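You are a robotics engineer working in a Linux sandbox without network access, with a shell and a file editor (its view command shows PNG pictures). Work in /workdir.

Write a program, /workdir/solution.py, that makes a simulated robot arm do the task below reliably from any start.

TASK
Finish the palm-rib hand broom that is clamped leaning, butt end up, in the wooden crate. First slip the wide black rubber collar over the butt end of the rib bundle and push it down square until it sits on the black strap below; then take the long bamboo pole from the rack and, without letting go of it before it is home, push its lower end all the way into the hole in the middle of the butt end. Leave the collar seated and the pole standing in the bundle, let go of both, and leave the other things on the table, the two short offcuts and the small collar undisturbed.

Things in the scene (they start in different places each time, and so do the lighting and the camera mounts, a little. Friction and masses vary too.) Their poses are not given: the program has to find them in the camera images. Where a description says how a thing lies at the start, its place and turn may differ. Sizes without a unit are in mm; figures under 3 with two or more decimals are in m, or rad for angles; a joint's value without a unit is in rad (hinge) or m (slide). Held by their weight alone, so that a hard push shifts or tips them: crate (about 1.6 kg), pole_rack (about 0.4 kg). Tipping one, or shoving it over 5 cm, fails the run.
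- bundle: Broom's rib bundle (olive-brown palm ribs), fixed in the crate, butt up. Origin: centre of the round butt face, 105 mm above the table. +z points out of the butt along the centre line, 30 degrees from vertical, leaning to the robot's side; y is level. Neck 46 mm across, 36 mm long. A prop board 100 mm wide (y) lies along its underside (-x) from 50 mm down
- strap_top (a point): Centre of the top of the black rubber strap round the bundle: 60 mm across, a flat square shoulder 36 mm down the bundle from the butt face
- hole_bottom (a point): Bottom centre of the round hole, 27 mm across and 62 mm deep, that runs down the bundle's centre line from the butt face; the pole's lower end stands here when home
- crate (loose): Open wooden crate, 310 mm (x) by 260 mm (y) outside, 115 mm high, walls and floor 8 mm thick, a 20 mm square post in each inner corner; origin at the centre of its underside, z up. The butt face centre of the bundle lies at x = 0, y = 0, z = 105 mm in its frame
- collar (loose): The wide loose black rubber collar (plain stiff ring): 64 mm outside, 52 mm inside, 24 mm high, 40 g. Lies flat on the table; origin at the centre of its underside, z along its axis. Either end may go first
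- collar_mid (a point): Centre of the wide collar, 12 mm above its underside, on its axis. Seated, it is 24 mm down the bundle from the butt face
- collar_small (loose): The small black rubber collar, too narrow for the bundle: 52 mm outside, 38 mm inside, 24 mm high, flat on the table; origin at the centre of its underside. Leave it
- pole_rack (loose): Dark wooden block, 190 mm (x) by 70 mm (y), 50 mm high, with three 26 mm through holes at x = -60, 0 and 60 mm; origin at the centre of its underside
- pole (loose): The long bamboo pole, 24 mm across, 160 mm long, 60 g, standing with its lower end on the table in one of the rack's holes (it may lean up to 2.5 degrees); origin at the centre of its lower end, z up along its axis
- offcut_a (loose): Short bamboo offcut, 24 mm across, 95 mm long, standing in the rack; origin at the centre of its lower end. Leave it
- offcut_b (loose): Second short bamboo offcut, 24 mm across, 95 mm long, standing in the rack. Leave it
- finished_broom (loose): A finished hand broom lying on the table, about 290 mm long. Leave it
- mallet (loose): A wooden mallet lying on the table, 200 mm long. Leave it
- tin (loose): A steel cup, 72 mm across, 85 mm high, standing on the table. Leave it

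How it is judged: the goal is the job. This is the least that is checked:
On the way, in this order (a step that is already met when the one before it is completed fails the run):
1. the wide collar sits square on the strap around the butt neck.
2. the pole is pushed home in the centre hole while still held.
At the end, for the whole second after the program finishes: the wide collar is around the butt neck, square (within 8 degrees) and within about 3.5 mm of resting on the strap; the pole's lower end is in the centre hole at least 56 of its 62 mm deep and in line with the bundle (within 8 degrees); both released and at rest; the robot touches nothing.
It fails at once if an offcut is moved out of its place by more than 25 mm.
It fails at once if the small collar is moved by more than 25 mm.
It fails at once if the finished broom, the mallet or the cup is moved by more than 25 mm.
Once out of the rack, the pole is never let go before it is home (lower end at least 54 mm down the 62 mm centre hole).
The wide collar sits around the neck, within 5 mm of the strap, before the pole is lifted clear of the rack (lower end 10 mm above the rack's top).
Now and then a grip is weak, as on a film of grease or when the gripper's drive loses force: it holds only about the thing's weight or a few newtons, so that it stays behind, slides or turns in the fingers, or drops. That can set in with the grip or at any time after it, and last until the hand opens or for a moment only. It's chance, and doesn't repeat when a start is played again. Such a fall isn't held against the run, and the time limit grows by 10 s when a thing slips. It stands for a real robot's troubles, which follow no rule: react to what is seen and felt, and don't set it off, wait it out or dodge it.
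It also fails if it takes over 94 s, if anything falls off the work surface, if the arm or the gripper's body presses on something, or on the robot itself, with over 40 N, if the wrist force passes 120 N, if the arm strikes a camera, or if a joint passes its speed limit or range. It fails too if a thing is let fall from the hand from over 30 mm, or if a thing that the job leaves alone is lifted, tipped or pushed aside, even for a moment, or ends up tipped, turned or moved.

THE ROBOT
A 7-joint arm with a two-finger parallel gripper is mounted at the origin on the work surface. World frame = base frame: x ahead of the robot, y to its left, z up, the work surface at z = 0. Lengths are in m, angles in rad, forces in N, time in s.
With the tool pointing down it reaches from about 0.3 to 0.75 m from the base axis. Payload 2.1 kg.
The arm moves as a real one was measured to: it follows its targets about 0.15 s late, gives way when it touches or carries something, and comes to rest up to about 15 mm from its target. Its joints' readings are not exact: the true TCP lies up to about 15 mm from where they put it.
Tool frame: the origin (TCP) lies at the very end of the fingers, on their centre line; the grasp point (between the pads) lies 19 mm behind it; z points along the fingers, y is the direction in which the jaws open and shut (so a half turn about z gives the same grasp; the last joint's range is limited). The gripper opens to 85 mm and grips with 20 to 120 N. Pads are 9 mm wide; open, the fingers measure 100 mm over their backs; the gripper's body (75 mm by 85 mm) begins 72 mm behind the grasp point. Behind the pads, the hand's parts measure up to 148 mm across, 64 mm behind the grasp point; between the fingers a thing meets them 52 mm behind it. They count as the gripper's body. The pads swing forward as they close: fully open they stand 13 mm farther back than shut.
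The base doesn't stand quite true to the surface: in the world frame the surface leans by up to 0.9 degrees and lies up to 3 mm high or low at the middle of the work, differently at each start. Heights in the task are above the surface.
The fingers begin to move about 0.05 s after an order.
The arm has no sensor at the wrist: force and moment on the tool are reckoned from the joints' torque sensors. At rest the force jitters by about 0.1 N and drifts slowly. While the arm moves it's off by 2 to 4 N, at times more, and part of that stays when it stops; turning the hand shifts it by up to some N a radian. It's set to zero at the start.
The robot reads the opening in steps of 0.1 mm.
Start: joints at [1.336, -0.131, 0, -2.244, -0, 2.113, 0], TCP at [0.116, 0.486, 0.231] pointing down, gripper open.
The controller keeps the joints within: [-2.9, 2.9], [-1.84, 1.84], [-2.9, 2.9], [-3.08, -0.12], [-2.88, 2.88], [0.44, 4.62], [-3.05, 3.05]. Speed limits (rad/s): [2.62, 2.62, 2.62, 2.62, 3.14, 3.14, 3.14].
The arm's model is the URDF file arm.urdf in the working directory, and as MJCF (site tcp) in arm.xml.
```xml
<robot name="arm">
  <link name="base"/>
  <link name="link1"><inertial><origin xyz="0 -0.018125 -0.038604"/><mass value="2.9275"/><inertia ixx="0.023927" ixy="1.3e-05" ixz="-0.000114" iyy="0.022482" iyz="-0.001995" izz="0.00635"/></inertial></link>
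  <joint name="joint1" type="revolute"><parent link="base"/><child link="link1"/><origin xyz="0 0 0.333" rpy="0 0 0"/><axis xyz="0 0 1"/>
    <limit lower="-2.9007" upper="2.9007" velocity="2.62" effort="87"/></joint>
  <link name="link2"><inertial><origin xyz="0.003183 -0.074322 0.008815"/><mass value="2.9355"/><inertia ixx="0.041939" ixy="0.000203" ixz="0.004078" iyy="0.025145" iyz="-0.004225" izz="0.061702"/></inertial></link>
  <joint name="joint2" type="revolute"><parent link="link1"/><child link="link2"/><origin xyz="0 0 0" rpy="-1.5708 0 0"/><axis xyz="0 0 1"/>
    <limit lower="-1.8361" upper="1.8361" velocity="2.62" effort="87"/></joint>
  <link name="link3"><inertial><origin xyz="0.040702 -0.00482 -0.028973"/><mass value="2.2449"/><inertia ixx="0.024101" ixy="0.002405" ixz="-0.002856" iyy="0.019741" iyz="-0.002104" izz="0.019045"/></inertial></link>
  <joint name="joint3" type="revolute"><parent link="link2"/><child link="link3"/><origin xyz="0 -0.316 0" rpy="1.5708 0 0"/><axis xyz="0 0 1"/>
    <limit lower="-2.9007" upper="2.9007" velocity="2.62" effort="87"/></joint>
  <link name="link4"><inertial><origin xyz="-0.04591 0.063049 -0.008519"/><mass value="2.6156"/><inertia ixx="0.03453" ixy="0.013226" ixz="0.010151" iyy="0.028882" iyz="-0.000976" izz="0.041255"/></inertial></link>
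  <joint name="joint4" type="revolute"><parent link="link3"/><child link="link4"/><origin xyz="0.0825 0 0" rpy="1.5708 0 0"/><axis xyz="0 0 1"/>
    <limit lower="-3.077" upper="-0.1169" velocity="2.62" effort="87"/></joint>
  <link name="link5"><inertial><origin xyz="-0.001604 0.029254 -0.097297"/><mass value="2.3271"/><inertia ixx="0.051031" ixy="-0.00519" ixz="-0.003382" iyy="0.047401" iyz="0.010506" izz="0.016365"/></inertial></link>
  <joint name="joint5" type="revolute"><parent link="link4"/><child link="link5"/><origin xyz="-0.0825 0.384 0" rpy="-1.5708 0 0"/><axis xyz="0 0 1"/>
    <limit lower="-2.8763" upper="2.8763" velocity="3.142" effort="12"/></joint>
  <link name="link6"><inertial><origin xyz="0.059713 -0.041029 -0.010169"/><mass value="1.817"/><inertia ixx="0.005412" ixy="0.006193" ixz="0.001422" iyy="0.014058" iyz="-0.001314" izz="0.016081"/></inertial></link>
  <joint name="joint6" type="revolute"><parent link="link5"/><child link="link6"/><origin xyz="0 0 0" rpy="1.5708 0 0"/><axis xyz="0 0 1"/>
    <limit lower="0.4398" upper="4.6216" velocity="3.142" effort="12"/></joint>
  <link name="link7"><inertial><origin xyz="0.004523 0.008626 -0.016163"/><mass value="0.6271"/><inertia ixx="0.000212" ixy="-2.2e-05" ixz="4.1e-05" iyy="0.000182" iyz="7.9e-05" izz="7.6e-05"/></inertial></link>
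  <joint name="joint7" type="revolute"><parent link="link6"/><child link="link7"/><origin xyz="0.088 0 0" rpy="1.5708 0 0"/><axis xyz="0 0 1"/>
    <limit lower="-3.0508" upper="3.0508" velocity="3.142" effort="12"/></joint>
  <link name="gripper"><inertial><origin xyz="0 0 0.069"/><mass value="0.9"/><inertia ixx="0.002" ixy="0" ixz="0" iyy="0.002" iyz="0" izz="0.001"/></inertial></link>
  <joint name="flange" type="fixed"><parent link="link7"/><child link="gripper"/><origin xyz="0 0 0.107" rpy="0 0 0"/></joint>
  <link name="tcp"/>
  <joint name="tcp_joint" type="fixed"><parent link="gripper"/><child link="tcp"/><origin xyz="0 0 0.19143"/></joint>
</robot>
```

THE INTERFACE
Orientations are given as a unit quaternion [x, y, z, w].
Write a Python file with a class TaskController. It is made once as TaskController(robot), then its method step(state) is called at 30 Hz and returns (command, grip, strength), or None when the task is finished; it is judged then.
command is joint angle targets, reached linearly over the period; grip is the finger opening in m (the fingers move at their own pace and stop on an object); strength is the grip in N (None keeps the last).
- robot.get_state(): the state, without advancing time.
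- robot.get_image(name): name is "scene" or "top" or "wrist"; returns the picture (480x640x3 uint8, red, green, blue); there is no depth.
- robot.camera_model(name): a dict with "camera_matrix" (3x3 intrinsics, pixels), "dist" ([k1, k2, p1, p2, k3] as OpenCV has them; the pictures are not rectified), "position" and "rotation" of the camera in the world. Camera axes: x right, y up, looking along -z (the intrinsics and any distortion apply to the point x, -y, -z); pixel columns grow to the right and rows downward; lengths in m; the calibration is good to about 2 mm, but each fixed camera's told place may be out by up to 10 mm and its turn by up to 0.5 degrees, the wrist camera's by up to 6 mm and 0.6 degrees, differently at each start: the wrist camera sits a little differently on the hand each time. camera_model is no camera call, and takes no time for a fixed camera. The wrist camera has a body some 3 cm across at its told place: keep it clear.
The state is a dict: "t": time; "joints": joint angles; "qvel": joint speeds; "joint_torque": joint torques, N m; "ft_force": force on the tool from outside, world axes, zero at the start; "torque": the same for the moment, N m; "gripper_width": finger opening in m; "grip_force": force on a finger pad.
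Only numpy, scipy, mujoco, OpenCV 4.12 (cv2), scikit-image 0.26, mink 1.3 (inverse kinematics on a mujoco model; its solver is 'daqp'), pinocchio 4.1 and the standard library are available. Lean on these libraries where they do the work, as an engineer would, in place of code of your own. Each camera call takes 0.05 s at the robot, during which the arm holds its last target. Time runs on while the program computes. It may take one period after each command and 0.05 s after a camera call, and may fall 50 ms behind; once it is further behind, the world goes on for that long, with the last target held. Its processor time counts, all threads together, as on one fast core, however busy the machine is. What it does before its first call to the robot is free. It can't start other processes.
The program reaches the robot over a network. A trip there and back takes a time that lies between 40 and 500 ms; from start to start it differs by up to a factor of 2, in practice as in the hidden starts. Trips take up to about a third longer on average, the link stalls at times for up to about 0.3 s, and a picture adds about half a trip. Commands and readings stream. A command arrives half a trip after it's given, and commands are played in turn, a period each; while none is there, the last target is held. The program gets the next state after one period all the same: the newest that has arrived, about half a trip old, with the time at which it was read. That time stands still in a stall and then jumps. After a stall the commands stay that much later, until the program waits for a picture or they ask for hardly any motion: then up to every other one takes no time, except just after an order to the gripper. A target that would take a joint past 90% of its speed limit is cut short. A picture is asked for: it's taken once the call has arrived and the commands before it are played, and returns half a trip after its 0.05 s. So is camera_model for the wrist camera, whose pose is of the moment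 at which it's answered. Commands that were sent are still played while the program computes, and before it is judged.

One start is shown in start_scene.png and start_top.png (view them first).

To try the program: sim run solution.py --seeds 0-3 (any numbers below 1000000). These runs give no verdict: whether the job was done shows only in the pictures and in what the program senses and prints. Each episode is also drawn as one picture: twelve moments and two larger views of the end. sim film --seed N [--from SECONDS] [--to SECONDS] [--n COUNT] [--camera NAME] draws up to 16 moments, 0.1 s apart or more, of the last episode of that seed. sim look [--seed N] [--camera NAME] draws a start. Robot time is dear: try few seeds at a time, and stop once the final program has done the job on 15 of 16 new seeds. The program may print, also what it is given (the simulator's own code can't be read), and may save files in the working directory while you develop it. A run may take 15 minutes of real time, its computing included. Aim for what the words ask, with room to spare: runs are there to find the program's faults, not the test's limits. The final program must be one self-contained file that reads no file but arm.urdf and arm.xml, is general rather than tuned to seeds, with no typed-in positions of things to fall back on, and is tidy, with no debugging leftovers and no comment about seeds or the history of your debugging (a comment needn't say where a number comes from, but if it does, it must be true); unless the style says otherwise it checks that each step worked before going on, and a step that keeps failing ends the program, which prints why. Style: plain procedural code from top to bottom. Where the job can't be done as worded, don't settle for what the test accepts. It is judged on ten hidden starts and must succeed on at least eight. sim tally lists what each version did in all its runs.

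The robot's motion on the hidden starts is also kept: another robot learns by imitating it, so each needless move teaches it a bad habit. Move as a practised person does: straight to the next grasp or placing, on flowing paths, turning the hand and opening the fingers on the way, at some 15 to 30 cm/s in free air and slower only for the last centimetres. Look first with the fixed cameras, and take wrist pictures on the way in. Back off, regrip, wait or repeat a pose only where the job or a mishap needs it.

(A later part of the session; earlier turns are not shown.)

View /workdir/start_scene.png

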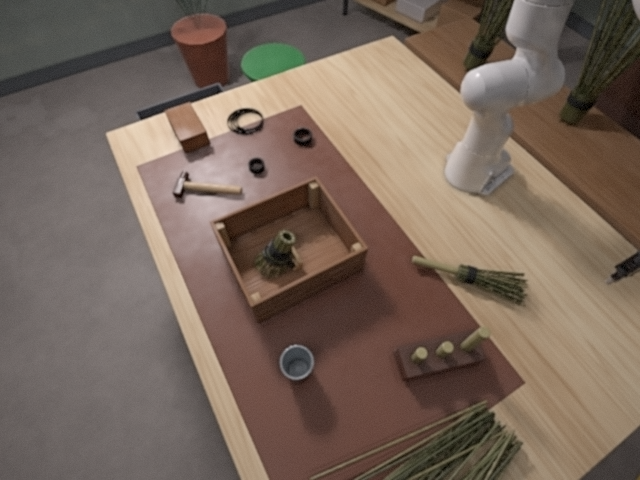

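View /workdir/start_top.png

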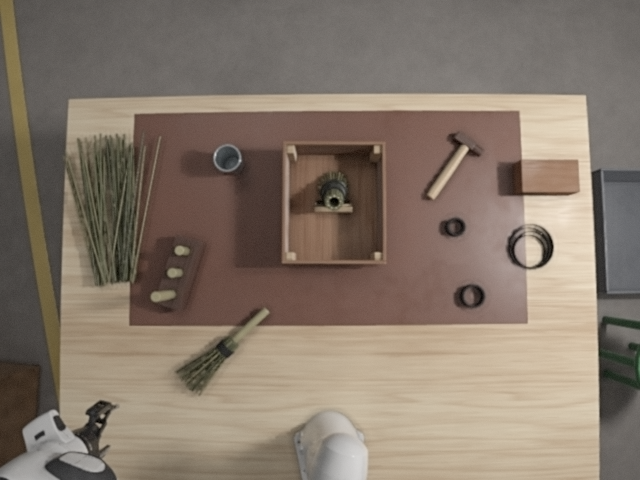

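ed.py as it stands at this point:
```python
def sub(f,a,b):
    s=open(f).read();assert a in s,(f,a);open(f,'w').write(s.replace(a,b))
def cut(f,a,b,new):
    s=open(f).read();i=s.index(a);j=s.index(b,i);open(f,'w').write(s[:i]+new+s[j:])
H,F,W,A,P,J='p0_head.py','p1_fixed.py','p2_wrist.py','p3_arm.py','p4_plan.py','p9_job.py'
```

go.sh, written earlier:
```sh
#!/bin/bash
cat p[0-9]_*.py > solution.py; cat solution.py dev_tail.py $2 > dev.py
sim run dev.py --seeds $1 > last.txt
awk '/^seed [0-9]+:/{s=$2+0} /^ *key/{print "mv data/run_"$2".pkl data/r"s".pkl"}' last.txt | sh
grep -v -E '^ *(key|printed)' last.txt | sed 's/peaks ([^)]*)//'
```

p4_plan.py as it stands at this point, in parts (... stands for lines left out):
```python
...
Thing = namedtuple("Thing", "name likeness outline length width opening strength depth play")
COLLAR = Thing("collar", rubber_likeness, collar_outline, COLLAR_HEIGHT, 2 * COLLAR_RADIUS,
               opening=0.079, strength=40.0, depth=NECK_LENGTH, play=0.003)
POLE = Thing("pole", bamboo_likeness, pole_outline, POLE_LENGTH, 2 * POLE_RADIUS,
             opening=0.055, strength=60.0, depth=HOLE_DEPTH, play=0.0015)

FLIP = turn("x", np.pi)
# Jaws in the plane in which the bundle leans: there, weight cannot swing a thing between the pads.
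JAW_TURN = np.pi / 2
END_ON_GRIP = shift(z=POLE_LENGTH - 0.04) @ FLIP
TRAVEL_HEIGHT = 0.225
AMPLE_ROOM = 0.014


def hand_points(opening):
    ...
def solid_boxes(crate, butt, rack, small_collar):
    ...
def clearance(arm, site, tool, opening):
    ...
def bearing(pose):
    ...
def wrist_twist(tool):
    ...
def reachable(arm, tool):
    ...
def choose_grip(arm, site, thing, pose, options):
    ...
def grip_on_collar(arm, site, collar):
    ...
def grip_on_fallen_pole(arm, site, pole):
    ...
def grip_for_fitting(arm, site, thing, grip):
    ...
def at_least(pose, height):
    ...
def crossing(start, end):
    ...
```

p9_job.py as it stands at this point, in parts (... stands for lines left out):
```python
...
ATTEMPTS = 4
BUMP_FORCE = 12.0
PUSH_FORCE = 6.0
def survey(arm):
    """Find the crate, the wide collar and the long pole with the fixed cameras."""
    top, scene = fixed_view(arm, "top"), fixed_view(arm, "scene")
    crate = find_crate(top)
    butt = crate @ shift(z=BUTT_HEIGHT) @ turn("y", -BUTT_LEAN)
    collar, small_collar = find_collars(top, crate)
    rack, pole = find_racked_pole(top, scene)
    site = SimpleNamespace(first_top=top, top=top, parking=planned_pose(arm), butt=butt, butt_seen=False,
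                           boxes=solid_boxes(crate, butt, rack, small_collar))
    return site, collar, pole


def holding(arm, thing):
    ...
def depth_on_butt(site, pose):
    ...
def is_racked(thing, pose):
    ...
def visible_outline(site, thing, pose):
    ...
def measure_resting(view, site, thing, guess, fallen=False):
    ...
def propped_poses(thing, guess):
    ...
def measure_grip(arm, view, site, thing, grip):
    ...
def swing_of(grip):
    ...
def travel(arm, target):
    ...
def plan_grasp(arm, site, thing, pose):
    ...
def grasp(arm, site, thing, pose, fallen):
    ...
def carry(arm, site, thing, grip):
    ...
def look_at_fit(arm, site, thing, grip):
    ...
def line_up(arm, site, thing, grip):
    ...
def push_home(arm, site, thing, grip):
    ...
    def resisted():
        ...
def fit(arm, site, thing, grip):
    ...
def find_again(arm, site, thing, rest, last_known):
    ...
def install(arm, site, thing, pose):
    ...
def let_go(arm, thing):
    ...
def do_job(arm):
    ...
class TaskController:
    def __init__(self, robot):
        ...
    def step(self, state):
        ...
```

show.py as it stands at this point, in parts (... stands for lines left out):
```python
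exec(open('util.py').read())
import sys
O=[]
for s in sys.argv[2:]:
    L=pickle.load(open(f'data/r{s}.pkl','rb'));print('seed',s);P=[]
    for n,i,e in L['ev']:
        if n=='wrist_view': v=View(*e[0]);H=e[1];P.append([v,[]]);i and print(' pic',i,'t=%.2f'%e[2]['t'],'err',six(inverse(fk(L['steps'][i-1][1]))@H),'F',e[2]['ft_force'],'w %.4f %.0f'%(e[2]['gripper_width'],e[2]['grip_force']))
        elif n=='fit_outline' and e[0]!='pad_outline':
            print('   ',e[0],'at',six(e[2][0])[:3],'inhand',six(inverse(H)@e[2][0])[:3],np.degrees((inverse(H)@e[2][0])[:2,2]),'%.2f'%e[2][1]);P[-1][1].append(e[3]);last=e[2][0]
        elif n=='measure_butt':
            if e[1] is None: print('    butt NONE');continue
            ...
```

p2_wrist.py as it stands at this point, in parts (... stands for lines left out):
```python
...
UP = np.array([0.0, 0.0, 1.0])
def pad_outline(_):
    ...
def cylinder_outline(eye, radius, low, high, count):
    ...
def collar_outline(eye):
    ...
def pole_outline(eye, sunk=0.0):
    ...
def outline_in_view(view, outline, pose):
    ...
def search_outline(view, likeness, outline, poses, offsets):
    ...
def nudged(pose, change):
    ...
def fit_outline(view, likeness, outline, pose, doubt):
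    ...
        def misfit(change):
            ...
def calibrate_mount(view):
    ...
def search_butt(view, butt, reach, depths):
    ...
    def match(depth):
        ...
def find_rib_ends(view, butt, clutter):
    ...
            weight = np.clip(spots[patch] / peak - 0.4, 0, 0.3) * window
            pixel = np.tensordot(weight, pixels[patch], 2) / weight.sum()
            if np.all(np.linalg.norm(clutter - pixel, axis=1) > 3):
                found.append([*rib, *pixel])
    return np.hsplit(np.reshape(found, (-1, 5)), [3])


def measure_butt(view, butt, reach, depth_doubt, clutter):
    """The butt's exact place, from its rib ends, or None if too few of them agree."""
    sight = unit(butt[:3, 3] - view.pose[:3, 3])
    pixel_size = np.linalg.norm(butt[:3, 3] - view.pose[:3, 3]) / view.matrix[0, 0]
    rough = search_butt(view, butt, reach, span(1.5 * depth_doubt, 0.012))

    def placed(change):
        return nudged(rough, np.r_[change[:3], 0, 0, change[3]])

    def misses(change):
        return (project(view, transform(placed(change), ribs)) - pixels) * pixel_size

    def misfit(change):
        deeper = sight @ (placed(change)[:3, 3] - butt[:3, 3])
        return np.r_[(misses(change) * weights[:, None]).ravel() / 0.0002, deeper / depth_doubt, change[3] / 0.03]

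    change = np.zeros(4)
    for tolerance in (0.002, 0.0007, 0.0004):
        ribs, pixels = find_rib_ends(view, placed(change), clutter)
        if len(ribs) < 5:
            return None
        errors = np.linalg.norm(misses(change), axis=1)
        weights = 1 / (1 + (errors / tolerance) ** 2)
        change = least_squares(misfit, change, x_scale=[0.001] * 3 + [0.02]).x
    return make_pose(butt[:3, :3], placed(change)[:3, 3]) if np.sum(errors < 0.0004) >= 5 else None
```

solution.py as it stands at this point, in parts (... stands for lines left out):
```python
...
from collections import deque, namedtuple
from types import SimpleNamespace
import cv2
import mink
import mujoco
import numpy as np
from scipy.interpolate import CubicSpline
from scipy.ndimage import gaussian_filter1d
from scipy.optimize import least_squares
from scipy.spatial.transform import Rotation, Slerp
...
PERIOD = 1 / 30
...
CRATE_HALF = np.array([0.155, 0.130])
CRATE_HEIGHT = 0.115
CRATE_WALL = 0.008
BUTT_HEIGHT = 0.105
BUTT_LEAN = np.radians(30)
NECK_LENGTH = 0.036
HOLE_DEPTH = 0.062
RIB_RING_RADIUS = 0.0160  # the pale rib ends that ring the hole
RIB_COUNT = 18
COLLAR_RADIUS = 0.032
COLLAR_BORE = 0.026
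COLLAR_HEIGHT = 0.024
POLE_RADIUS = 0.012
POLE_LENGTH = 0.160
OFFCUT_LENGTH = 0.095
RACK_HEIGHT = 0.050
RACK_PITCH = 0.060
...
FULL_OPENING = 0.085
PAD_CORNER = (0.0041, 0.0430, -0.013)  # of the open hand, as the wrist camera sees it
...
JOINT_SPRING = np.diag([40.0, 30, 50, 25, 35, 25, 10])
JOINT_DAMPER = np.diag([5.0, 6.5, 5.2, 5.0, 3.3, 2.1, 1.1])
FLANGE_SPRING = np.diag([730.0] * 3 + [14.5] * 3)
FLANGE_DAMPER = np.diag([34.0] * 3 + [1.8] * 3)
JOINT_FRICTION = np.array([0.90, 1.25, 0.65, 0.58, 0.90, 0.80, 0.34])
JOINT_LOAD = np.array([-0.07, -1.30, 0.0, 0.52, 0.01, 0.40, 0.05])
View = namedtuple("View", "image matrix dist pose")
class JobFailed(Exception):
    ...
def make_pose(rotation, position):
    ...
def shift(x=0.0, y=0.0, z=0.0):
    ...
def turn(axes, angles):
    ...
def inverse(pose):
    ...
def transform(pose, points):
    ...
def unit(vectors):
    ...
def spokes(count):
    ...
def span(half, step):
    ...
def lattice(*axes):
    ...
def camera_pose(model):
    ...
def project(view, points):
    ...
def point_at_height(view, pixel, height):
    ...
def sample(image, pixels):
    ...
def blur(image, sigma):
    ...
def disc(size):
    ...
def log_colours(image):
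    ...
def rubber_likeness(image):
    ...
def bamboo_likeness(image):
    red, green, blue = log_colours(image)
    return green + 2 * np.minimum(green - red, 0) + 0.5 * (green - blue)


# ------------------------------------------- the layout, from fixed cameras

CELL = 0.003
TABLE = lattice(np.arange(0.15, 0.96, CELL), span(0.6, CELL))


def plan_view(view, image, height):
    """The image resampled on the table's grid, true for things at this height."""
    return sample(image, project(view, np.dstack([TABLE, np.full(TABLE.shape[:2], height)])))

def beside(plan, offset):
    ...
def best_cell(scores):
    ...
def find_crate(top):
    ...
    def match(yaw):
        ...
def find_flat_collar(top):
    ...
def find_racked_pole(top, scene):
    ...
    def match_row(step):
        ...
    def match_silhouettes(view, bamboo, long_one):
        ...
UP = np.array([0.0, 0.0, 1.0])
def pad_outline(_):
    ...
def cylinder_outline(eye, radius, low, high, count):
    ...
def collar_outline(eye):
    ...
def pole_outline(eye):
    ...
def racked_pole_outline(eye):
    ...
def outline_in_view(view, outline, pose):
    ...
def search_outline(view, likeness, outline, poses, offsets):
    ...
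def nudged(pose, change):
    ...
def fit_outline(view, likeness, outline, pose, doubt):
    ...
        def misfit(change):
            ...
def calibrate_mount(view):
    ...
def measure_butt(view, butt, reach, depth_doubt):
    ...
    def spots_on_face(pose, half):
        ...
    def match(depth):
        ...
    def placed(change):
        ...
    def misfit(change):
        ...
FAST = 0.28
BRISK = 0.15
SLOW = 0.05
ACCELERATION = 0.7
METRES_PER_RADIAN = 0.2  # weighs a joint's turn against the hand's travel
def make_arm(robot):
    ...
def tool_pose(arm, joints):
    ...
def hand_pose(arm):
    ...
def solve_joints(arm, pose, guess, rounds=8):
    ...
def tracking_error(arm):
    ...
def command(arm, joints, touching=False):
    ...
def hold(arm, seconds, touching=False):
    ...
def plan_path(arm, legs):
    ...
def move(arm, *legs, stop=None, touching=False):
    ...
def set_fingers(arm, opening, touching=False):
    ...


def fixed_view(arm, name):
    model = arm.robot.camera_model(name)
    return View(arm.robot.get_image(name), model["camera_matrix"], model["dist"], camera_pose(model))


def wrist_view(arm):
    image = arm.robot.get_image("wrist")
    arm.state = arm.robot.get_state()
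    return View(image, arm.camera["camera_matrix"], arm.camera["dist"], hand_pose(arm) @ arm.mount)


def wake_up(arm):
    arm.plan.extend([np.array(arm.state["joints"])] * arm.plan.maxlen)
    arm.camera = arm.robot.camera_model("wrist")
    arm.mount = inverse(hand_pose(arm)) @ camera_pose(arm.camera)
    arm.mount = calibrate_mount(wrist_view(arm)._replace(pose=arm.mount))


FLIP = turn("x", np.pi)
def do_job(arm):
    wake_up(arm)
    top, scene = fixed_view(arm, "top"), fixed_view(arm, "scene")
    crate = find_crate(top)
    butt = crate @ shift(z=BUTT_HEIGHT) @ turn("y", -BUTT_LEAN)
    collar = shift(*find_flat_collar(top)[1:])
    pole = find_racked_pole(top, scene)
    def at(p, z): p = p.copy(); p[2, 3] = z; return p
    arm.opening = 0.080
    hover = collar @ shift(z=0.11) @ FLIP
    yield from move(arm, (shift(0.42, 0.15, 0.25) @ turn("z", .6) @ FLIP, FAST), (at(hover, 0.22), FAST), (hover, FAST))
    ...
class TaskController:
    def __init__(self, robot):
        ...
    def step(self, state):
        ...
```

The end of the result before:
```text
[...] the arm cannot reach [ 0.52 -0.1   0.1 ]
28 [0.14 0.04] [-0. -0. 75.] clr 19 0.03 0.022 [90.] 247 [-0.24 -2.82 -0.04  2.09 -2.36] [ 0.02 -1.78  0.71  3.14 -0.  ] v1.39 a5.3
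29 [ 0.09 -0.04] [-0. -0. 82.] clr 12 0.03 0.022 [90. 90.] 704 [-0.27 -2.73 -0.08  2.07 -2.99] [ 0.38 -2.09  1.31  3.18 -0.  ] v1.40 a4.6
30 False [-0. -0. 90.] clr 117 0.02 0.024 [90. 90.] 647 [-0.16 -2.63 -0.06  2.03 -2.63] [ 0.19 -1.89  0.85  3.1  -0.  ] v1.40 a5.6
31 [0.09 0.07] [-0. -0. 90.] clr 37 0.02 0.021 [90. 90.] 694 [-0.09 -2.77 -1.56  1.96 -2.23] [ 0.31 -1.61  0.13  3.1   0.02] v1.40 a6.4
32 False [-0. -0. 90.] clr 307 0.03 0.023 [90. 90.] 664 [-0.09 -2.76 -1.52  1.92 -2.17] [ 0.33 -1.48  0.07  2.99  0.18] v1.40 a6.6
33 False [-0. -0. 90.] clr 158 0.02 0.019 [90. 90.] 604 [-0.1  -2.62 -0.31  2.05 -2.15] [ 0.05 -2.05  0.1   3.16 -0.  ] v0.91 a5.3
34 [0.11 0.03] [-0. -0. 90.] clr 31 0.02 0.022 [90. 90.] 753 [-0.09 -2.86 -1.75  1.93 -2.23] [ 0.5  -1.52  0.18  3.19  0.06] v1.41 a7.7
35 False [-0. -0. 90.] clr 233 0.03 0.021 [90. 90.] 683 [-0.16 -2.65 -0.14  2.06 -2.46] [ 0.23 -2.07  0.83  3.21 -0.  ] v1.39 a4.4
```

```bash
cd /workdir; python3 - <<'E'
from ed import *
cut(P,"# Jaws in the plane","END_ON","")
sub(P,"JAW_TURN","site.jaw_turn");sub(J,"JAW_TURN","site.jaw_turn")
sub(J,"    site = SimpleNamespace(",'''    # With the jaws in the plane in which the bundle leans, weight cannot swing a thing between the
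    # pads. Of the two such turns, this is the one that keeps the last joint away from its stops.
    jaw_turn = np.copysign(np.pi / 2, -wrist_twist(crate @ FLIP))
    site = SimpleNamespace(''')
sub(J,"boxes=solid","jaw_turn=jaw_turn, boxes=solid")
E
python3 t10.py | cut -c1-3,25- ; ./go.sh 2-3; python3 show.py 0 2 3
```

View /workdir/m.png

```text
0 Fr 259 0.02 0.022 [90. 90.] 661 [-0.09 -2.69 -1.41  1.9  -2.15] [ 0.22 -1.44  0.06  3.01  0.04] v1.40 a6.6
1 F5.] clr 14 0.03 0.020 [-90. -90.] 653 [-0.34 -2.79 -0.04  2.05 -0.12] [ 0.09 -1.99  1.56  3.04  1.88] v1.40 a4.8
2 Fr 116 0.02 0.019 [90. 90.] 684 [-0.1  -2.83 -1.68  2.04 -2.25] [ 0.41 -1.99  0.1   3.15  0.07] v1.40 a5.8
3 [ -90.] clr 26 0.02 0.024 [-90. -90.] 710 [-0.62 -2.93 -0.57  2.03  0.  ] [ 0.09 -1.75  0.25  3.42  2.04] v1.50 a12.0
4 F clr 80 0.02 0.021 [-90. -90.] 649 [-0.19 -2.67 -0.06  1.92  0.  ] [ 0.13 -1.5   1.04  3.02  2.05] v1.40 a5.3
5 [ 90.] clr 61 0.02 0.019 [90. 90.] 615 [-0.1  -2.57 -1.06  2.05 -2.05] [ 0.12 -2.12  0.05  3.07 -0.  ] v1.16 a3.4
6 [5.] clr 14 0.03 0.021 [90. 90.] 620 [-0.12 -2.61 -0.41  2.06 -1.97] [ 0.05 -1.92  0.09  3.14 -0.  ] v0.94 a5.9
7 F clr 22 0.04 0.022 [-90. -90.] 603 [-0.1  -2.71 -0.12  1.93  0.  ] [ 0.1  -1.65  1.4   3.13  2.14] v1.40 a5.3
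8 [ -90.] clr 51 0.02 0.024 [-90. -90.] 650 [-0.08 -2.81 -0.12  2.04  0.  ] [ 0.22 -1.95  0.49  3.34  2.07] v1.20 a4.8
9 [0. -105.] clr 14 0.03 0.024 [-90. -90.] 638 [-0.11 -2.74 -0.15  1.99  0.  ] [ 0.19 -1.71  0.45  3.3   2.24] v1.19 a7.8
10 lr 98 0.02 0.020 [90. 90.] 618 [-0.09 -2.65 -1.24  1.96 -1.93] [ 0.11 -1.63  0.03  3.11 -0.  ] v1.40 a6.4
11 . 82.] clr 12 0.03 0.020 [90. 90.] 569 [-0.19 -2.61 -0.74  2.02 -1.84] [ 0.07 -1.88  0.03  3.21 -0.  ] v1.27 a5.2
12  0. -90.] clr 46 0.02 0.021 [-90. -90.] 624 [-0.1  -2.74 -0.09  1.8   0.  ] [ 0.19 -1.17  0.44  3.3   1.97] v1.40 a8.3
13 . 90.] clr 57 0.03 0.021 [90. 90.] 597 [-0.15 -2.57 -0.53  2.07 -2.03] [ 0.04 -1.97  0.06  3.17 -0.  ] v1.10 a5.4
14 ] clr 77 0.02 0.022 [-90. -90.] 661 [-0.19 -2.62 -0.08  1.86  0.  ] [ 0.15 -1.32  1.11  3.12  2.1 ] v1.40 a6.7
15 . 90.] clr 27 0.02 0.021 [90. 90.] 619 [-0.09 -2.59 -1.06  1.95 -2.15] [ 0.12 -1.63  0.05  2.99 -0.  ] v1.20 a5.0
16 lr 310 0.02 0.021 [90. 90.] 745 [-0.1  -2.82 -1.66  1.88 -2.44] [ 0.37 -1.39  0.2   3.16  0.03] v1.40 a6.8
17  0. -98.] clr 41 0.03 0.020 [-90. -90.] 638 [-0.13 -2.72 -0.14  1.97  0.  ] [ 0.23 -1.65  0.59  3.29  2.22] v1.34 a6.9
18  0. -90.] clr 41 0.03 0.023 [-90. -90.] 591 [-0.09 -2.63 -0.06  1.98  0.  ] [ 0.17 -1.67  0.43  3.24  1.94] v1.18 a7.1
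19 . 90.] clr 50 0.03 0.022 [90. 90.] 648 [-0.15 -2.65 -0.53  1.98 -2.45] [ 0.07 -1.74  0.15  3.08 -0.  ] v0.99 a5.7
20 . 90.] clr 56 0.02 0.019 [90. 90.] 626 [-0.16 -2.65 -1.07  2.02 -2.14] [ 0.13 -1.88  0.08  3.18 -0.  ] v1.35 a4.9
21  0. -90.] clr 40 0.02 0.023 [-90. -90.] 663 [-0.15 -2.68 -0.13  2.06  0.  ] [ 0.25 -1.66  0.72  3.25  2.28] v1.35 a5.8
22  0. -90.] clr 40 0.02 0.021 [-90. -90.] 636 [-0.15 -2.6  -0.1   2.06  0.  ] [ 0.22 -1.85  0.73  3.19  2.21] v1.36 a5.8
23 . 90.] clr 69 0.02 0.024 [90. 90.] 642 [-0.11 -2.63 -0.34  2.06 -2.21] [ 0.07 -1.77  0.16  3.24 -0.  ] v0.94 a6.1
24  0. -90.] clr 20 0.02 0.022 [-90. -90.] 618 [-0.07 -2.56 -0.15  1.91  0.  ] [ 0.03 -1.45  0.08  3.11  2.22] v1.15 a5.0
25 . 90.] clr 31 0.02 0.020 [90. 90.] 707 [-0.09 -2.79 -1.56  2.01 -2.12] [ 0.19 -1.8   0.12  3.21 -0.  ] v1.40 a7.8
26 ] clr 19 0.03 0.019 [-90. -90.] 827 [-2.34 -2.92 -0.24  1.91  0.  ] [ 0.   -2.01  1.48  3.43  2.05] v1.68 a10.1
27 ] clr 15 0.03 0.019 [-90. -90.] 600 [-0.14 -2.67 -0.05  1.87  0.  ] [ 0.26 -1.35  0.87  3.23  1.83] v1.40 a6.8
28  0. -105.] clr 19 0.03 0.023 [-90. -90.] 713 [-0.39 -2.9  -0.1   2.04 -0.17] [ 0.11 -1.78  1.81  3.18  2.09] v1.40 a5.0
29  0. -98.] clr 12 0.04 0.021 [-90. -90.] 657 [-0.27 -2.73 -0.08  2.07  0.  ] [ 0.11 -2.09  1.41  3.09  2.13] v1.40 a4.6
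30 ] clr 117 0.03 0.024 [-90. -90.] 649 [-0.16 -2.63 -0.06  2.03  0.  ] [ 0.19 -1.89  0.85  3.1   2.04] v1.40 a5.6
31 90.] clr 37 0.02 0.021 [90. 90.] 694 [-0.09 -2.77 -1.56  1.96 -2.23] [ 0.31 -1.61  0.13  3.1   0.02] v1.40 a6.4
32 lr 307 0.02 0.023 [90. 90.] 664 [-0.09 -2.76 -1.52  1.92 -2.17] [ 0.33 -1.48  0.07  2.99  0.18] v1.40 a6.6
33 lr 158 0.02 0.019 [90. 90.] 604 [-0.1  -2.62 -0.31  2.05 -2.15] [ 0.05 -2.05  0.1   3.16 -0.  ] v0.91 a5.3
34 90.] clr 31 0.02 0.021 [90. 90.] 753 [-0.09 -2.86 -1.75  1.93 -2.23] [ 0.5  -1.52  0.18  3.19  0.06] v1.41 a7.7
35 ] clr 203 0.02 0.023 [-90. -90.] 687 [-0.16 -2.65 -0.14  2.06  0.  ] [ 0.24 -2.07  0.8   3.22  2.35] v1.39 a5.0
seed 2: ran (31.87 s, 0.68 s of it while the program computed)
  : {'wrist_N': 11.18, 'joint_speed': 0.46}
    The collar stopped 35 mm short; backing off to line up again.
    Done: the collar is seated and the pole stands in the bundle.
seed 3: ran (34.82 s, 0.72 s of it while the program computed)
  : {'wrist_N': 12.02, 'joint_speed': 0.47}
    The pole stopped 88 mm short; backing off to line up again.
    The pole stopped 87 mm short; backing off to line up again.
    The pole stopped 88 mm short; backing off to line up again.
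    The pole stopped 86 mm short; backing off to line up again.
    Stopped: the pole does not go home.
seed 2 drawn, picture: /workdir/pics/film_17_2.png
seed 3 drawn, picture: /workdir/pics/film_17_3.png
2 run
seed 2
 pic 122 t=5.50 err [ 1.49 -1.16 -1.02 -0.01  0.07  0.08] F [-0.77 -0.22  1.01] w 0.0850 0
    collar_outline at [ 328.65 -276.49   -6.77] inhand [-20.13  -6.17 117.81] [-1.91 -0.01] 0.79
 pic 265 t=10.54 err [-1.43 -1.82  0.14  0.22 -0.2   0.07] F [-0.57 -1.02 -0.37] w 0.0619 43
    collar_outline at [525.21 -14.24 142.4 ] inhand [ 2.87 -0.18 -1.05] [-0.37  0.14] 0.67
    butt [-0.23  3.33  2.22] thing on butt [  0.21 -18.34  40.97   0.03   0.15  -0.07]
 pic 336 t=13.18 err [ 1.78 -0.73 -5.57 -0.39  0.3  -0.14] F [-7.64 -0.25  8.62] w 0.0619 44
    collar_outline at [548.8    2.25 105.11] inhand [ 2.86 -0.07 -0.84] [ 0.45 -0.85] 0.60
    butt [-3.91 -0.71 -0.18] thing on butt [ 3.27  2.53 -1.42 -0.52 -1.38  0.14]
 pic 364 t=14.37 err [ 1.39 -0.29  1.09  0.09  0.27  0.02] F [ 0.86 -0.14 -0.64] w 0.0619 43
    collar_outline at [542.4    4.67 115.74] inhand [ 2.81 -0.28 -1.08] [-0.35  0.04] 0.66
    butt [ 0.84 -0.51  0.8 ] thing on butt [ 1.94  4.37 10.35  0.54 -0.39  0.13]
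 pic 422 t=16.53 err [-0.52  0.07 -5.1  -0.29  0.   -0.21] F [-4.17 -0.64  5.13] w 0.0619 43
    collar_outline at [562.61  -4.3   76.31] inhand [ 2.15  0.43 -1.67] [ 4.56 -4.03] 0.47
    butt [-1.8  -1.09  0.89] thing on butt [  2.56  -0.05 -35.4   -4.91  -4.36   0.55]
 pic 517 t=20.04 err [-0.21  0.28 -0.92 -0.18  0.11 -0.06] F [ 0.48 -0.32 -0.99] w 0.0790 0
    pole at [512.18 257.3    2.81] inhand [ -8.32   5.73 203.14] [ 0.97 -1.64] 0.98
 pic 651 t=24.70 err [ 0.78 -1.3   0.8   0.31  0.09  0.02] F [-0.11 -0.92  0.16] w 0.0223 59
    pole at [533.26   7.78 119.45] inhand [  6.03  -0.49 121.77] [-1.14  0.02] 0.84
    butt [ 8.38 -0.54 -1.28] thing on butt [-11.05   7.56  18.71   1.23   0.29  -0.02]
 pic 671 t=25.66 err [ 0.01  0.52  0.77 -0.01 -0.09 -0.01] F [-1.35 -0.38  0.08] w 0.0223 59
    pole at [546.49  -2.35 116.91] inhand [  5.97  -0.6  121.84] [-1.1   0.07] 0.85
    butt [-0.39  0.23  0.52] thing on butt [ 0.82 -0.47  8.65 -0.13  0.04  0.01]
 pic 751 t=28.71 err [ 1.46 -1.81 -5.58 -0.29 -0.19 -0.21] F [-7.02  0.53  7.72] w 0.0223 60
    pole at [581.05  -6.46  52.43] inhand [  6.    -0.7  121.59] [-1.09  0.06] 0.83
    butt [-2.94  1.39  1.05] thing on butt [  1.63  -0.21 -65.63  -0.21  -0.3    0.22]
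 pic 798 t=30.48 err [ 0.12  0.06 -0.91 -0.13 -0.01  0.04] F [-0.44 -0.45  0.56] w 0.0550 0
    pole at [582.65  -6.76  55.36] inhand [  5.83   1.68 200.79] [-1.48 -1.98] 0.90
seed 3
 pic 138 t=6.22 err [-0.66  1.07 -1.63 -0.07 -0.03  0.08] F [-1.29 -1.6  -1.1 ] w 0.0850 0
    collar_outline at [ 535.83 -392.08   -0.81] inhand [ 17.79  -3.06 112.47] [-4.64  0.15] 0.88
 pic 283 t=11.43 err [ 0.99  1.66  0.72 -0.32  0.02 -0.03] F [-1.76 -2.68 -2.49] w 0.0617 43
    collar_outline at [498.64  26.55 140.02] inhand [-3.98 -0.7   2.42] [0.65 2.22] 0.69
    butt [ 9.6   5.17 -4.56] thing on butt [-9.18 13.07 44.76  0.61 -2.07  0.03]
 pic 397 t=15.76 err [-2.27  0.23 -6.48  0.19 -0.13  0.12] F [-6.18 -1.93  5.1 ] w 0.0617 43
    collar_outline at [545.91  17.8   76.78] inhand [-4.3  -0.48  1.86] [3.15 1.41] 0.43
    butt [-2.48  1.35  0.41] thing on butt [  2.32   1.33 -33.89   2.63   0.62  -0.28]
 pic 490 t=19.16 err [ 0.18 -0.4  -0.09  0.2  -0.06  0.12] F [-1.36 -2.57 -1.34] w 0.0790 0
    pole at [541.88 281.38  -1.07] inhand [  5.38 -10.01 206.23] [-0.87  1.92] 0.63
 pic 630 t=24.10 err [-0.82  1.07  1.21 -0.25 -0.13 -0.02] F [-2.15 -2.03 -1.43] w 0.0220 59
    pole at [513.19  24.53 123.49] inhand [ -8.13   0.74 115.94] [ 1.73 -0.32] 0.76
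    butt [ 4.52 -3.87  1.09] thing on butt [-6.96 13.07 21.7   1.87  0.55  0.03]
 pic 651 t=25.13 err [ 0.2  -0.26  0.19 -0.01  0.01 -0.06] F [-1.63 -1.   -2.92] w 0.0220 59
    pole at [512.59  14.57 138.52] inhand [-10.72   1.08  90.47] [ 3.64 -0.62] 0.61
    butt [-0.04  1.07 -1.2 ] thing on butt [-0.23  2.07 36.39  1.91  0.32  0.07]
 pic 672 t=26.17 err [-0.78 -2.39 -7.16  0.42  0.13 -0.01] F [-8.65 -0.52  5.74] w 0.0220 59
    pole at [520.74  13.81 130.46] inhand [-10.71   1.29  91.07] [ 3.7  -0.71] 0.63
    butt [ 2.47  0.39 -0.82] thing on butt [ 0.31  0.65 26.17 -0.   -0.32  0.06]
 pic 695 t=27.23 err [-0.6   0.37 -0.52  0.01  0.1   0.04] F [-0.46 -2.76 -2.53] w 0.0220 59
    pole at [514.41  13.87 140.76] inhand [-10.52   1.24  91.46] [ 3.78 -0.78] 0.65
    butt [ 0.01 -0.31 -0.64] thing on butt [-0.03  1.23 38.89 -0.02 -0.26  0.04]
 pic 718 t=28.38 err [ 0.89 -2.71 -7.21  0.4   0.08 -0.09] F [-9.04 -2.3   6.24] w 0.0220 60
    pole at [524.09  12.47 130.15] inhand [-10.54   1.49  91.36] [ 3.72 -0.86] 0.60
    butt [ 2.73  0.4  -0.5 ] thing on butt [ 0.27 -0.91 25.39 -0.14 -0.31  0.14]
 pic 741 t=29.44 err [ 0.12 -0.15  0.09  0.02 -0.   -0.02] F [-1.66 -1.09 -2.95] w 0.0220 59
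    pole at [520.27  11.71 138.87] inhand [-10.2    0.69  93.85] [ 3.96 -0.37] 0.60
    butt [ 0.26 -0.6  -1.  ] thing on butt [ 1.04 -0.94 35.86  0.1  -0.82  0.18]
 pic 763 t=30.52 err [ 0.96 -1.99 -6.97  0.27  0.11 -0.06] F [-8.54 -2.31  5.16] w 0.0220 60
    pole at [525.81  12.66 130.11] inhand [-10.49   1.54  91.27] [ 3.68 -0.89] 0.60
    butt [ 1.45  0.24 -0.38] thing on butt [ 0.04 -0.43 25.87 -0.39  0.25  0.08]
 pic 786 t=31.61 err [ 0.04 -0.05  0.01  0.01  0.    0.01] F [-1.16 -2.08 -3.07] w 0.0220 59
    pole at [520.87  12.16 139.6 ] inhand [-10.3    1.16  92.58] [ 3.58 -0.69] 0.66
    butt [ 0.25 -0.69 -0.95] thing on butt [ 0.24 -0.07 37.51 -0.5   0.05  0.09]
 pic 808 t=32.73 err [ 0.61 -2.35 -6.87  0.3   0.07 -0.05] F [-9.48 -2.18  6.56] w 0.0220 60
    pole at [530.13  12.11 128.33] inhand [-10.24   1.31  93.64] [ 3.5  -0.71] 0.66
    butt [ 2.42  0.33 -0.55] thing on butt [ 0.2  -0.77 23.68 -0.15 -0.28  0.07]
```

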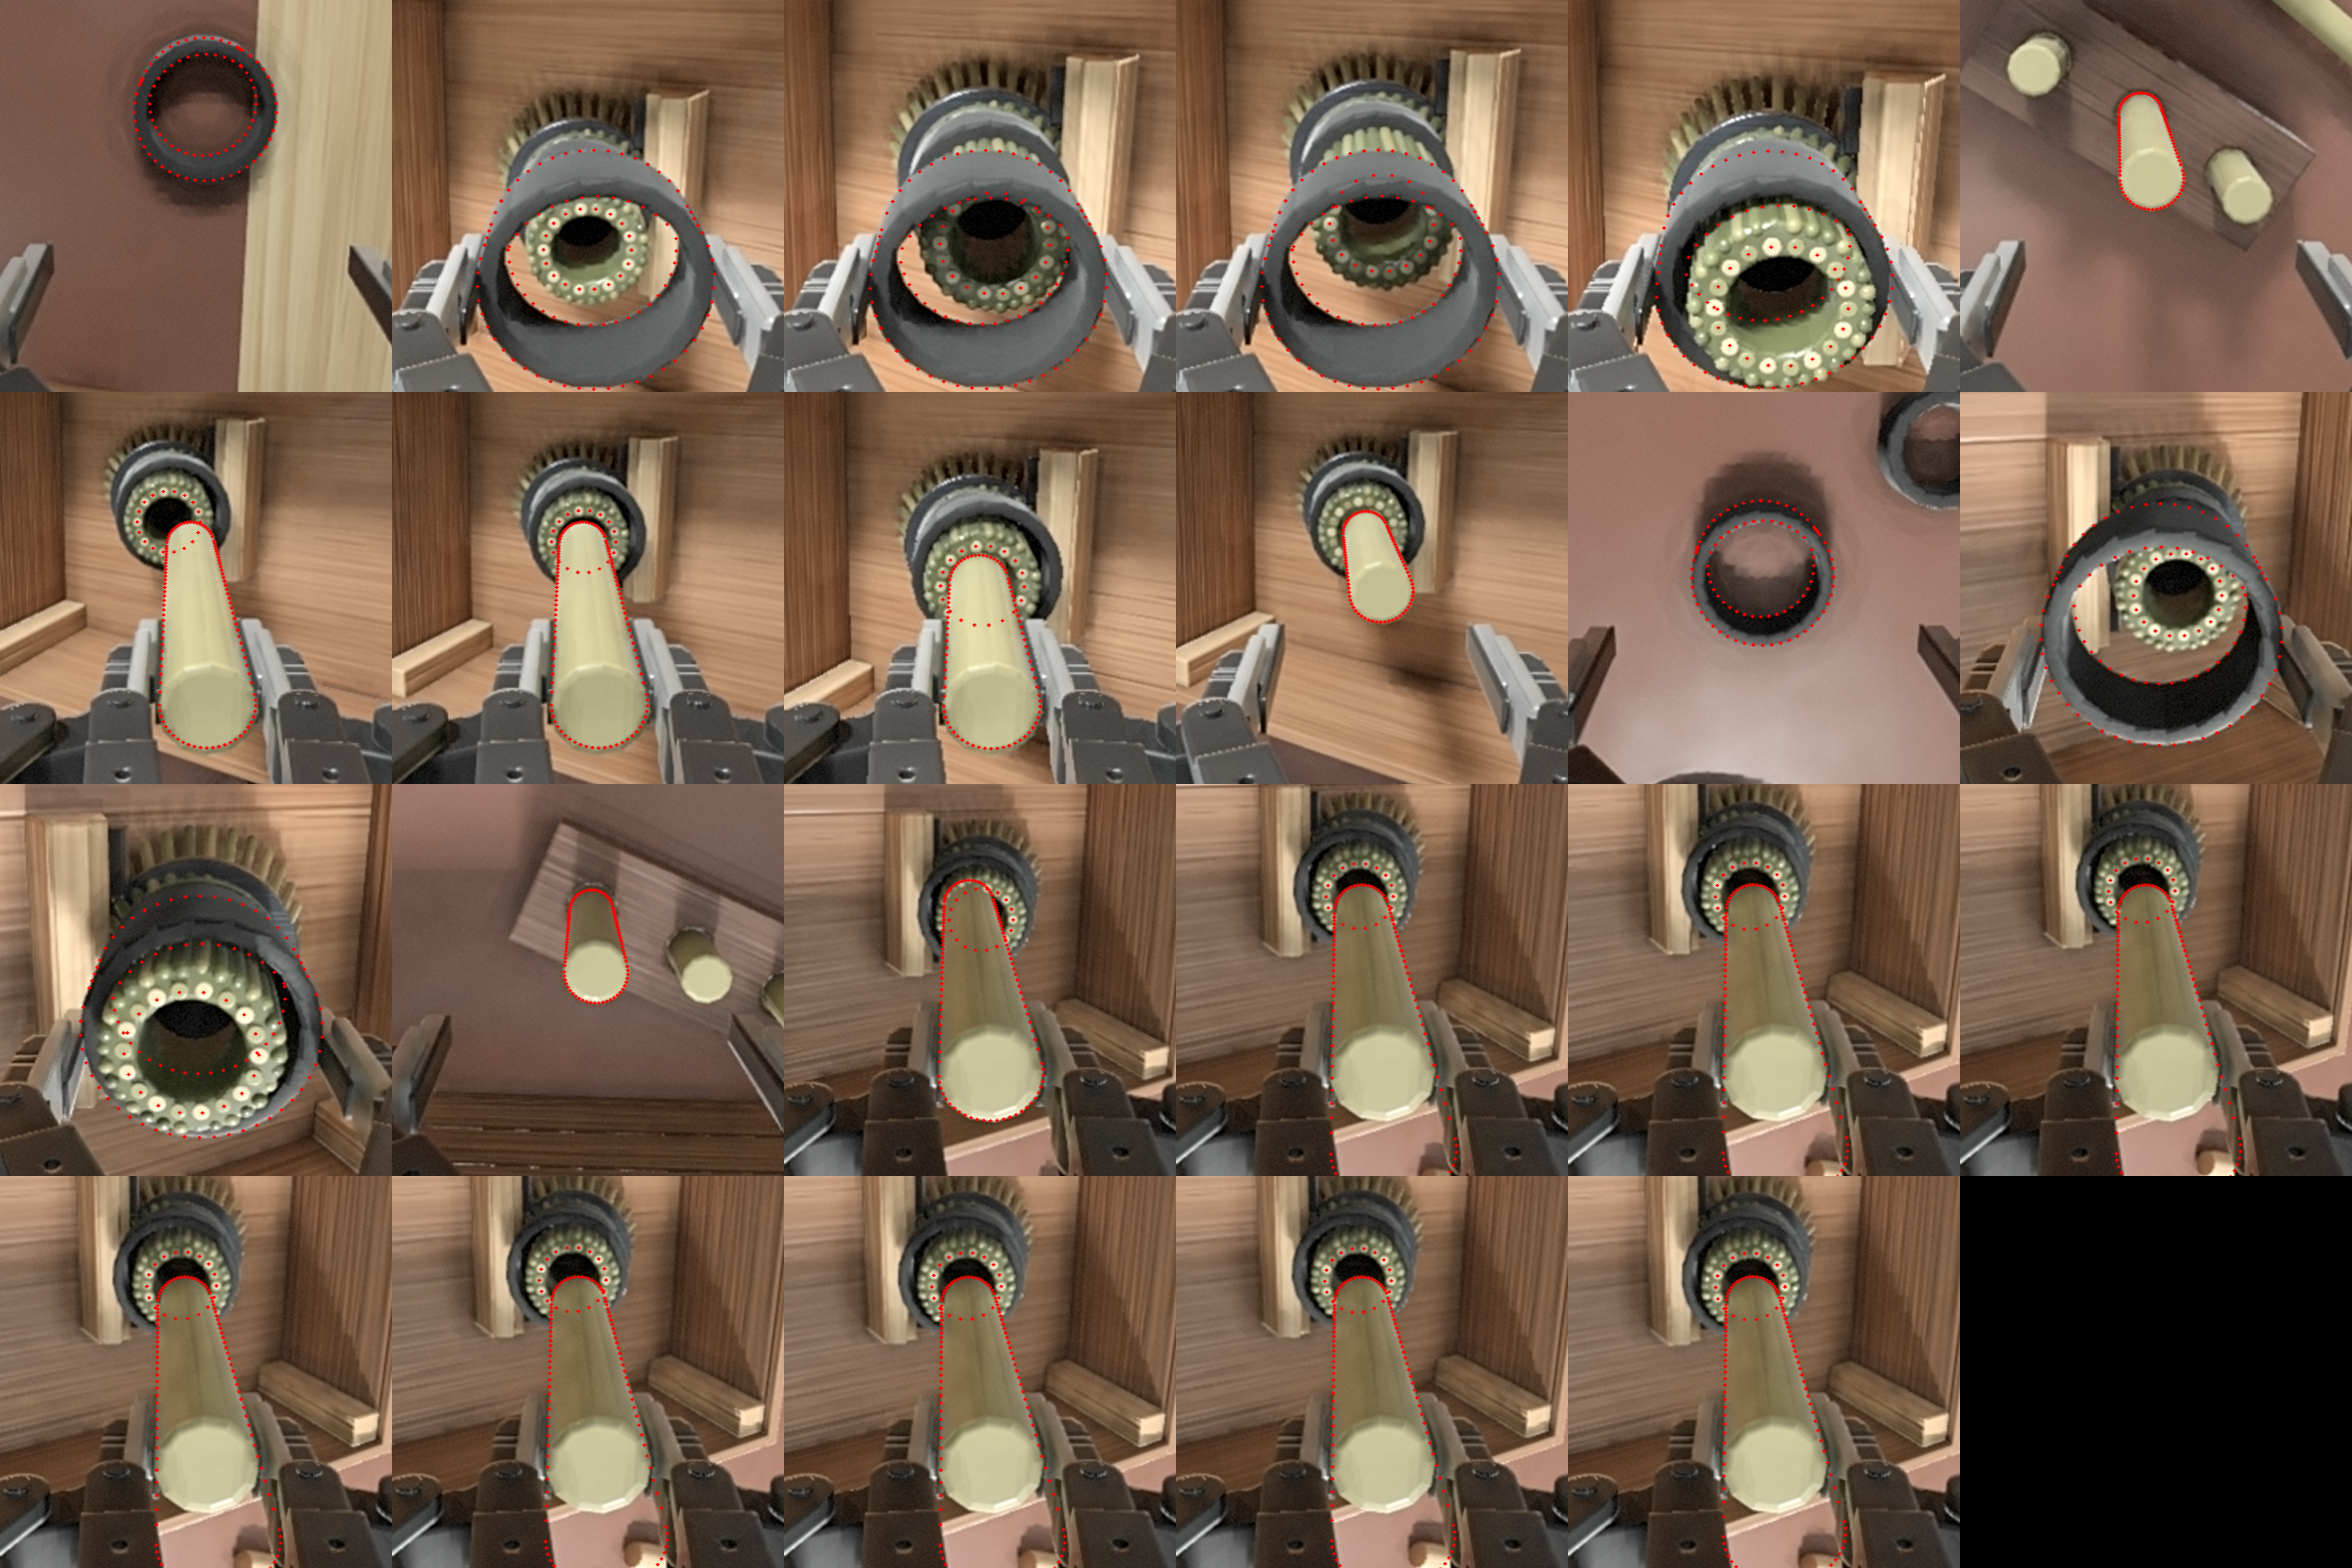

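```bash
cd /workdir; cat >> p2_wrist.py <<'E'
def measure_crate_turn(view, butt):
    """The butt's pose, turned so that the crate's rim and floor lie on the picture's edges."""
    corners = np.array([[1, 1], [1, -1], [-1, -1], [-1, 1]])
    inner = CRATE_HALF - CRATE_WALL
    loops = np.array([np.c_[corners * half, [z] * 4]
                      for half, z in ((CRATE_HALF, CRATE_HEIGHT), (inner, CRATE_HEIGHT), (inner, CRATE_WALL))])
    loops = transform(inverse(BUTT_IN_CRATE), loops)
    points, ahead = (np.vstack([loops + (share + extra) * (np.roll(loops, 1, axis=1) - loops)
                                for share in np.linspace(0.08, 0.92, 24)]).reshape(-1, 3) for extra in (0, 1e-3))
    pixels = project(view, transform(butt, points))
    shown = np.all((pixels > 10) & (pixels < [630, 400]), axis=1)
    normals = unit((project(view, transform(butt, ahead)) - pixels)[shown, ::-1] * [1, -1])
    red, green, blue = log_colours(view.image)
    colours = cv2.merge([green, 3 * (red - green), 3 * (green - blue)])
    for step, sigma in ((1.0, 1.5), (0.25, 0.7)):
        smooth = blur(colours, sigma)
        turns = Rotation.from_rotvec(lattice(*[span(4 * step, step)] * 3).reshape(-1, 3), degrees=True).as_matrix()
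        pixels = project(view, transform(butt, points[shown] @ turns.transpose(0, 2, 1)))
        contrast = sample(smooth, pixels + 1.4 * sigma * normals) - sample(smooth, pixels - 1.4 * sigma * normals)
        butt = butt @ make_pose(turns[np.tanh(np.linalg.norm(contrast, axis=2) / 0.25).mean(1).argmax()], 0)
    return butt


E
python3 - <<'E'
from ed import *
sub(F,"CELL = 0.003\n","BUTT_IN_CRATE = shift(z=BUTT_HEIGHT) @ turn(\"y\", -BUTT_LEAN)\nCELL = 0.003\n")
sub(J,'shift(z=BUTT_HEIGHT) @ turn("y", -BUTT_LEAN)','BUTT_IN_CRATE')
E
cat > t11.py <<'E'
exec(open('util.py').read())
import sys
O=[]
for s in sys.argv[1:]:
    b0=None
    for n,i,e in pickle.load(open(f'data/r{s}.pkl','rb'))['ev']:
        if n=='wrist_view': v=View(*e[0]);H=e[1];q=e[2]['joints']
        if n=='measure_butt' and e[1] is not None and i<760:
            b0=e[1] if b0 is None else b0
            t=time.time();b=measure_crate_turn(v,e[1]);print(s,i,six(inverse(b0)@H)[2].round(),six(inverse(b0)@b),q,'%.3f'%(time.time()-t))
            c=np.array([[1,1],[1,-1],[-1,-1],[-1,1]]);P=np.vstack([np.c_[(c+u*(np.roll(c,1,0)-c))*h,[z]*4] for h,z in((CRATE_HALF,.115),(CRATE_HALF-.008,.115),(CRATE_HALF-.008,.008)) for u in np.linspace(0,1,24)])
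            O.append(draw(v,project(v,transform(b@inverse(BUTT_IN_CRATE),P)),640,640,np.array([320,320]))[:480])
sheet(O[::2][:6],3)
E
python3 t11.py 2 3
```

View /workdir/m.png

```text
2 265 40.0 [ 0.    0.    0.    0.27 -2.    0.  ] [-0.45 -0.12  0.35 -2.73 -0.56  3.14 -0.94] 0.040
2 336 -2.0 [-3.91 -0.71 -0.18  0.5  -1.01 -2.5 ] [-0.51  0.09  0.36 -2.52 -1.4   3.11 -0.18] 0.035
2 364 10.0 [-3.07 -1.22  0.62  0.75 -1.   -2.5 ] [-0.47  0.04  0.33 -2.57 -1.24  3.12 -0.32] 0.026
2 422 -36.0 [-4.87 -2.32  1.5   0.5  -1.   -1.25] [-0.38  0.21  0.22 -2.41 -1.65  3.1   0.05] 0.018
2 651 141.0 [ 3.52 -2.86  0.23 -0.51 -1.51 -2.24] [ 0.   -0.51  0.03 -2.84 -0.27  2.83 -1.13] 0.047
2 671 131.0 [ 3.12 -2.63  0.74 -0.49 -2.01 -0.74] [-0.04 -0.46  0.06 -2.81 -0.31  2.85 -1.11] 0.064
2 751 58.0 [ 0.19 -1.24  1.79  1.   -1.75  0.01] [-0.27 -0.18  0.22 -2.73 -0.63  3.07 -0.84] 0.034
3 283 47.0 [ 0.   -0.   -0.    1.   -1.75 -1.75] [-0.01 -0.19  0.08 -2.85  0.07  3.18  1.54] 0.045
3 397 -32.0 [-2.48  1.35  0.41  1.48 -2.26 -0.24] [ 0.14  0.14 -0.25 -2.63 -0.68  3.28  2.14] 0.025
3 630 139.0 [ 2.04 -2.52  1.5   0.73 -2.25 -0.26] [ 0.07 -0.58 -0.05 -2.9  -0.06  2.84  1.6 ] 0.049
3 651 127.0 [ 2.   -1.46  0.3  -0.01 -2.25 -1.5 ] [ 0.02 -0.52 -0.02 -2.89 -0.1   2.9   1.63] 0.052
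3 672 117.0 [ 4.47 -1.07 -0.51  0.23 -2.5  -1.25] [-0.03 -0.48  0.05 -2.89 -0.18  2.95  1.74] 0.058
3 695 130.0 [ 4.49 -1.37 -1.15  0.23 -2.5  -1.25] [-0.02 -0.53  0.05 -2.89 -0.16  2.9   1.72] 0.048
3 718 116.0 [ 7.22 -0.97 -1.65  0.   -2.25 -1.25] [-0.04 -0.46  0.06 -2.88 -0.18  2.96  1.73] 0.067
3 741 128.0 [ 7.47 -1.57 -2.65 -0.76 -2.24 -1.76] [-0.03 -0.51  0.05 -2.89 -0.15  2.91  1.71] 0.050
```

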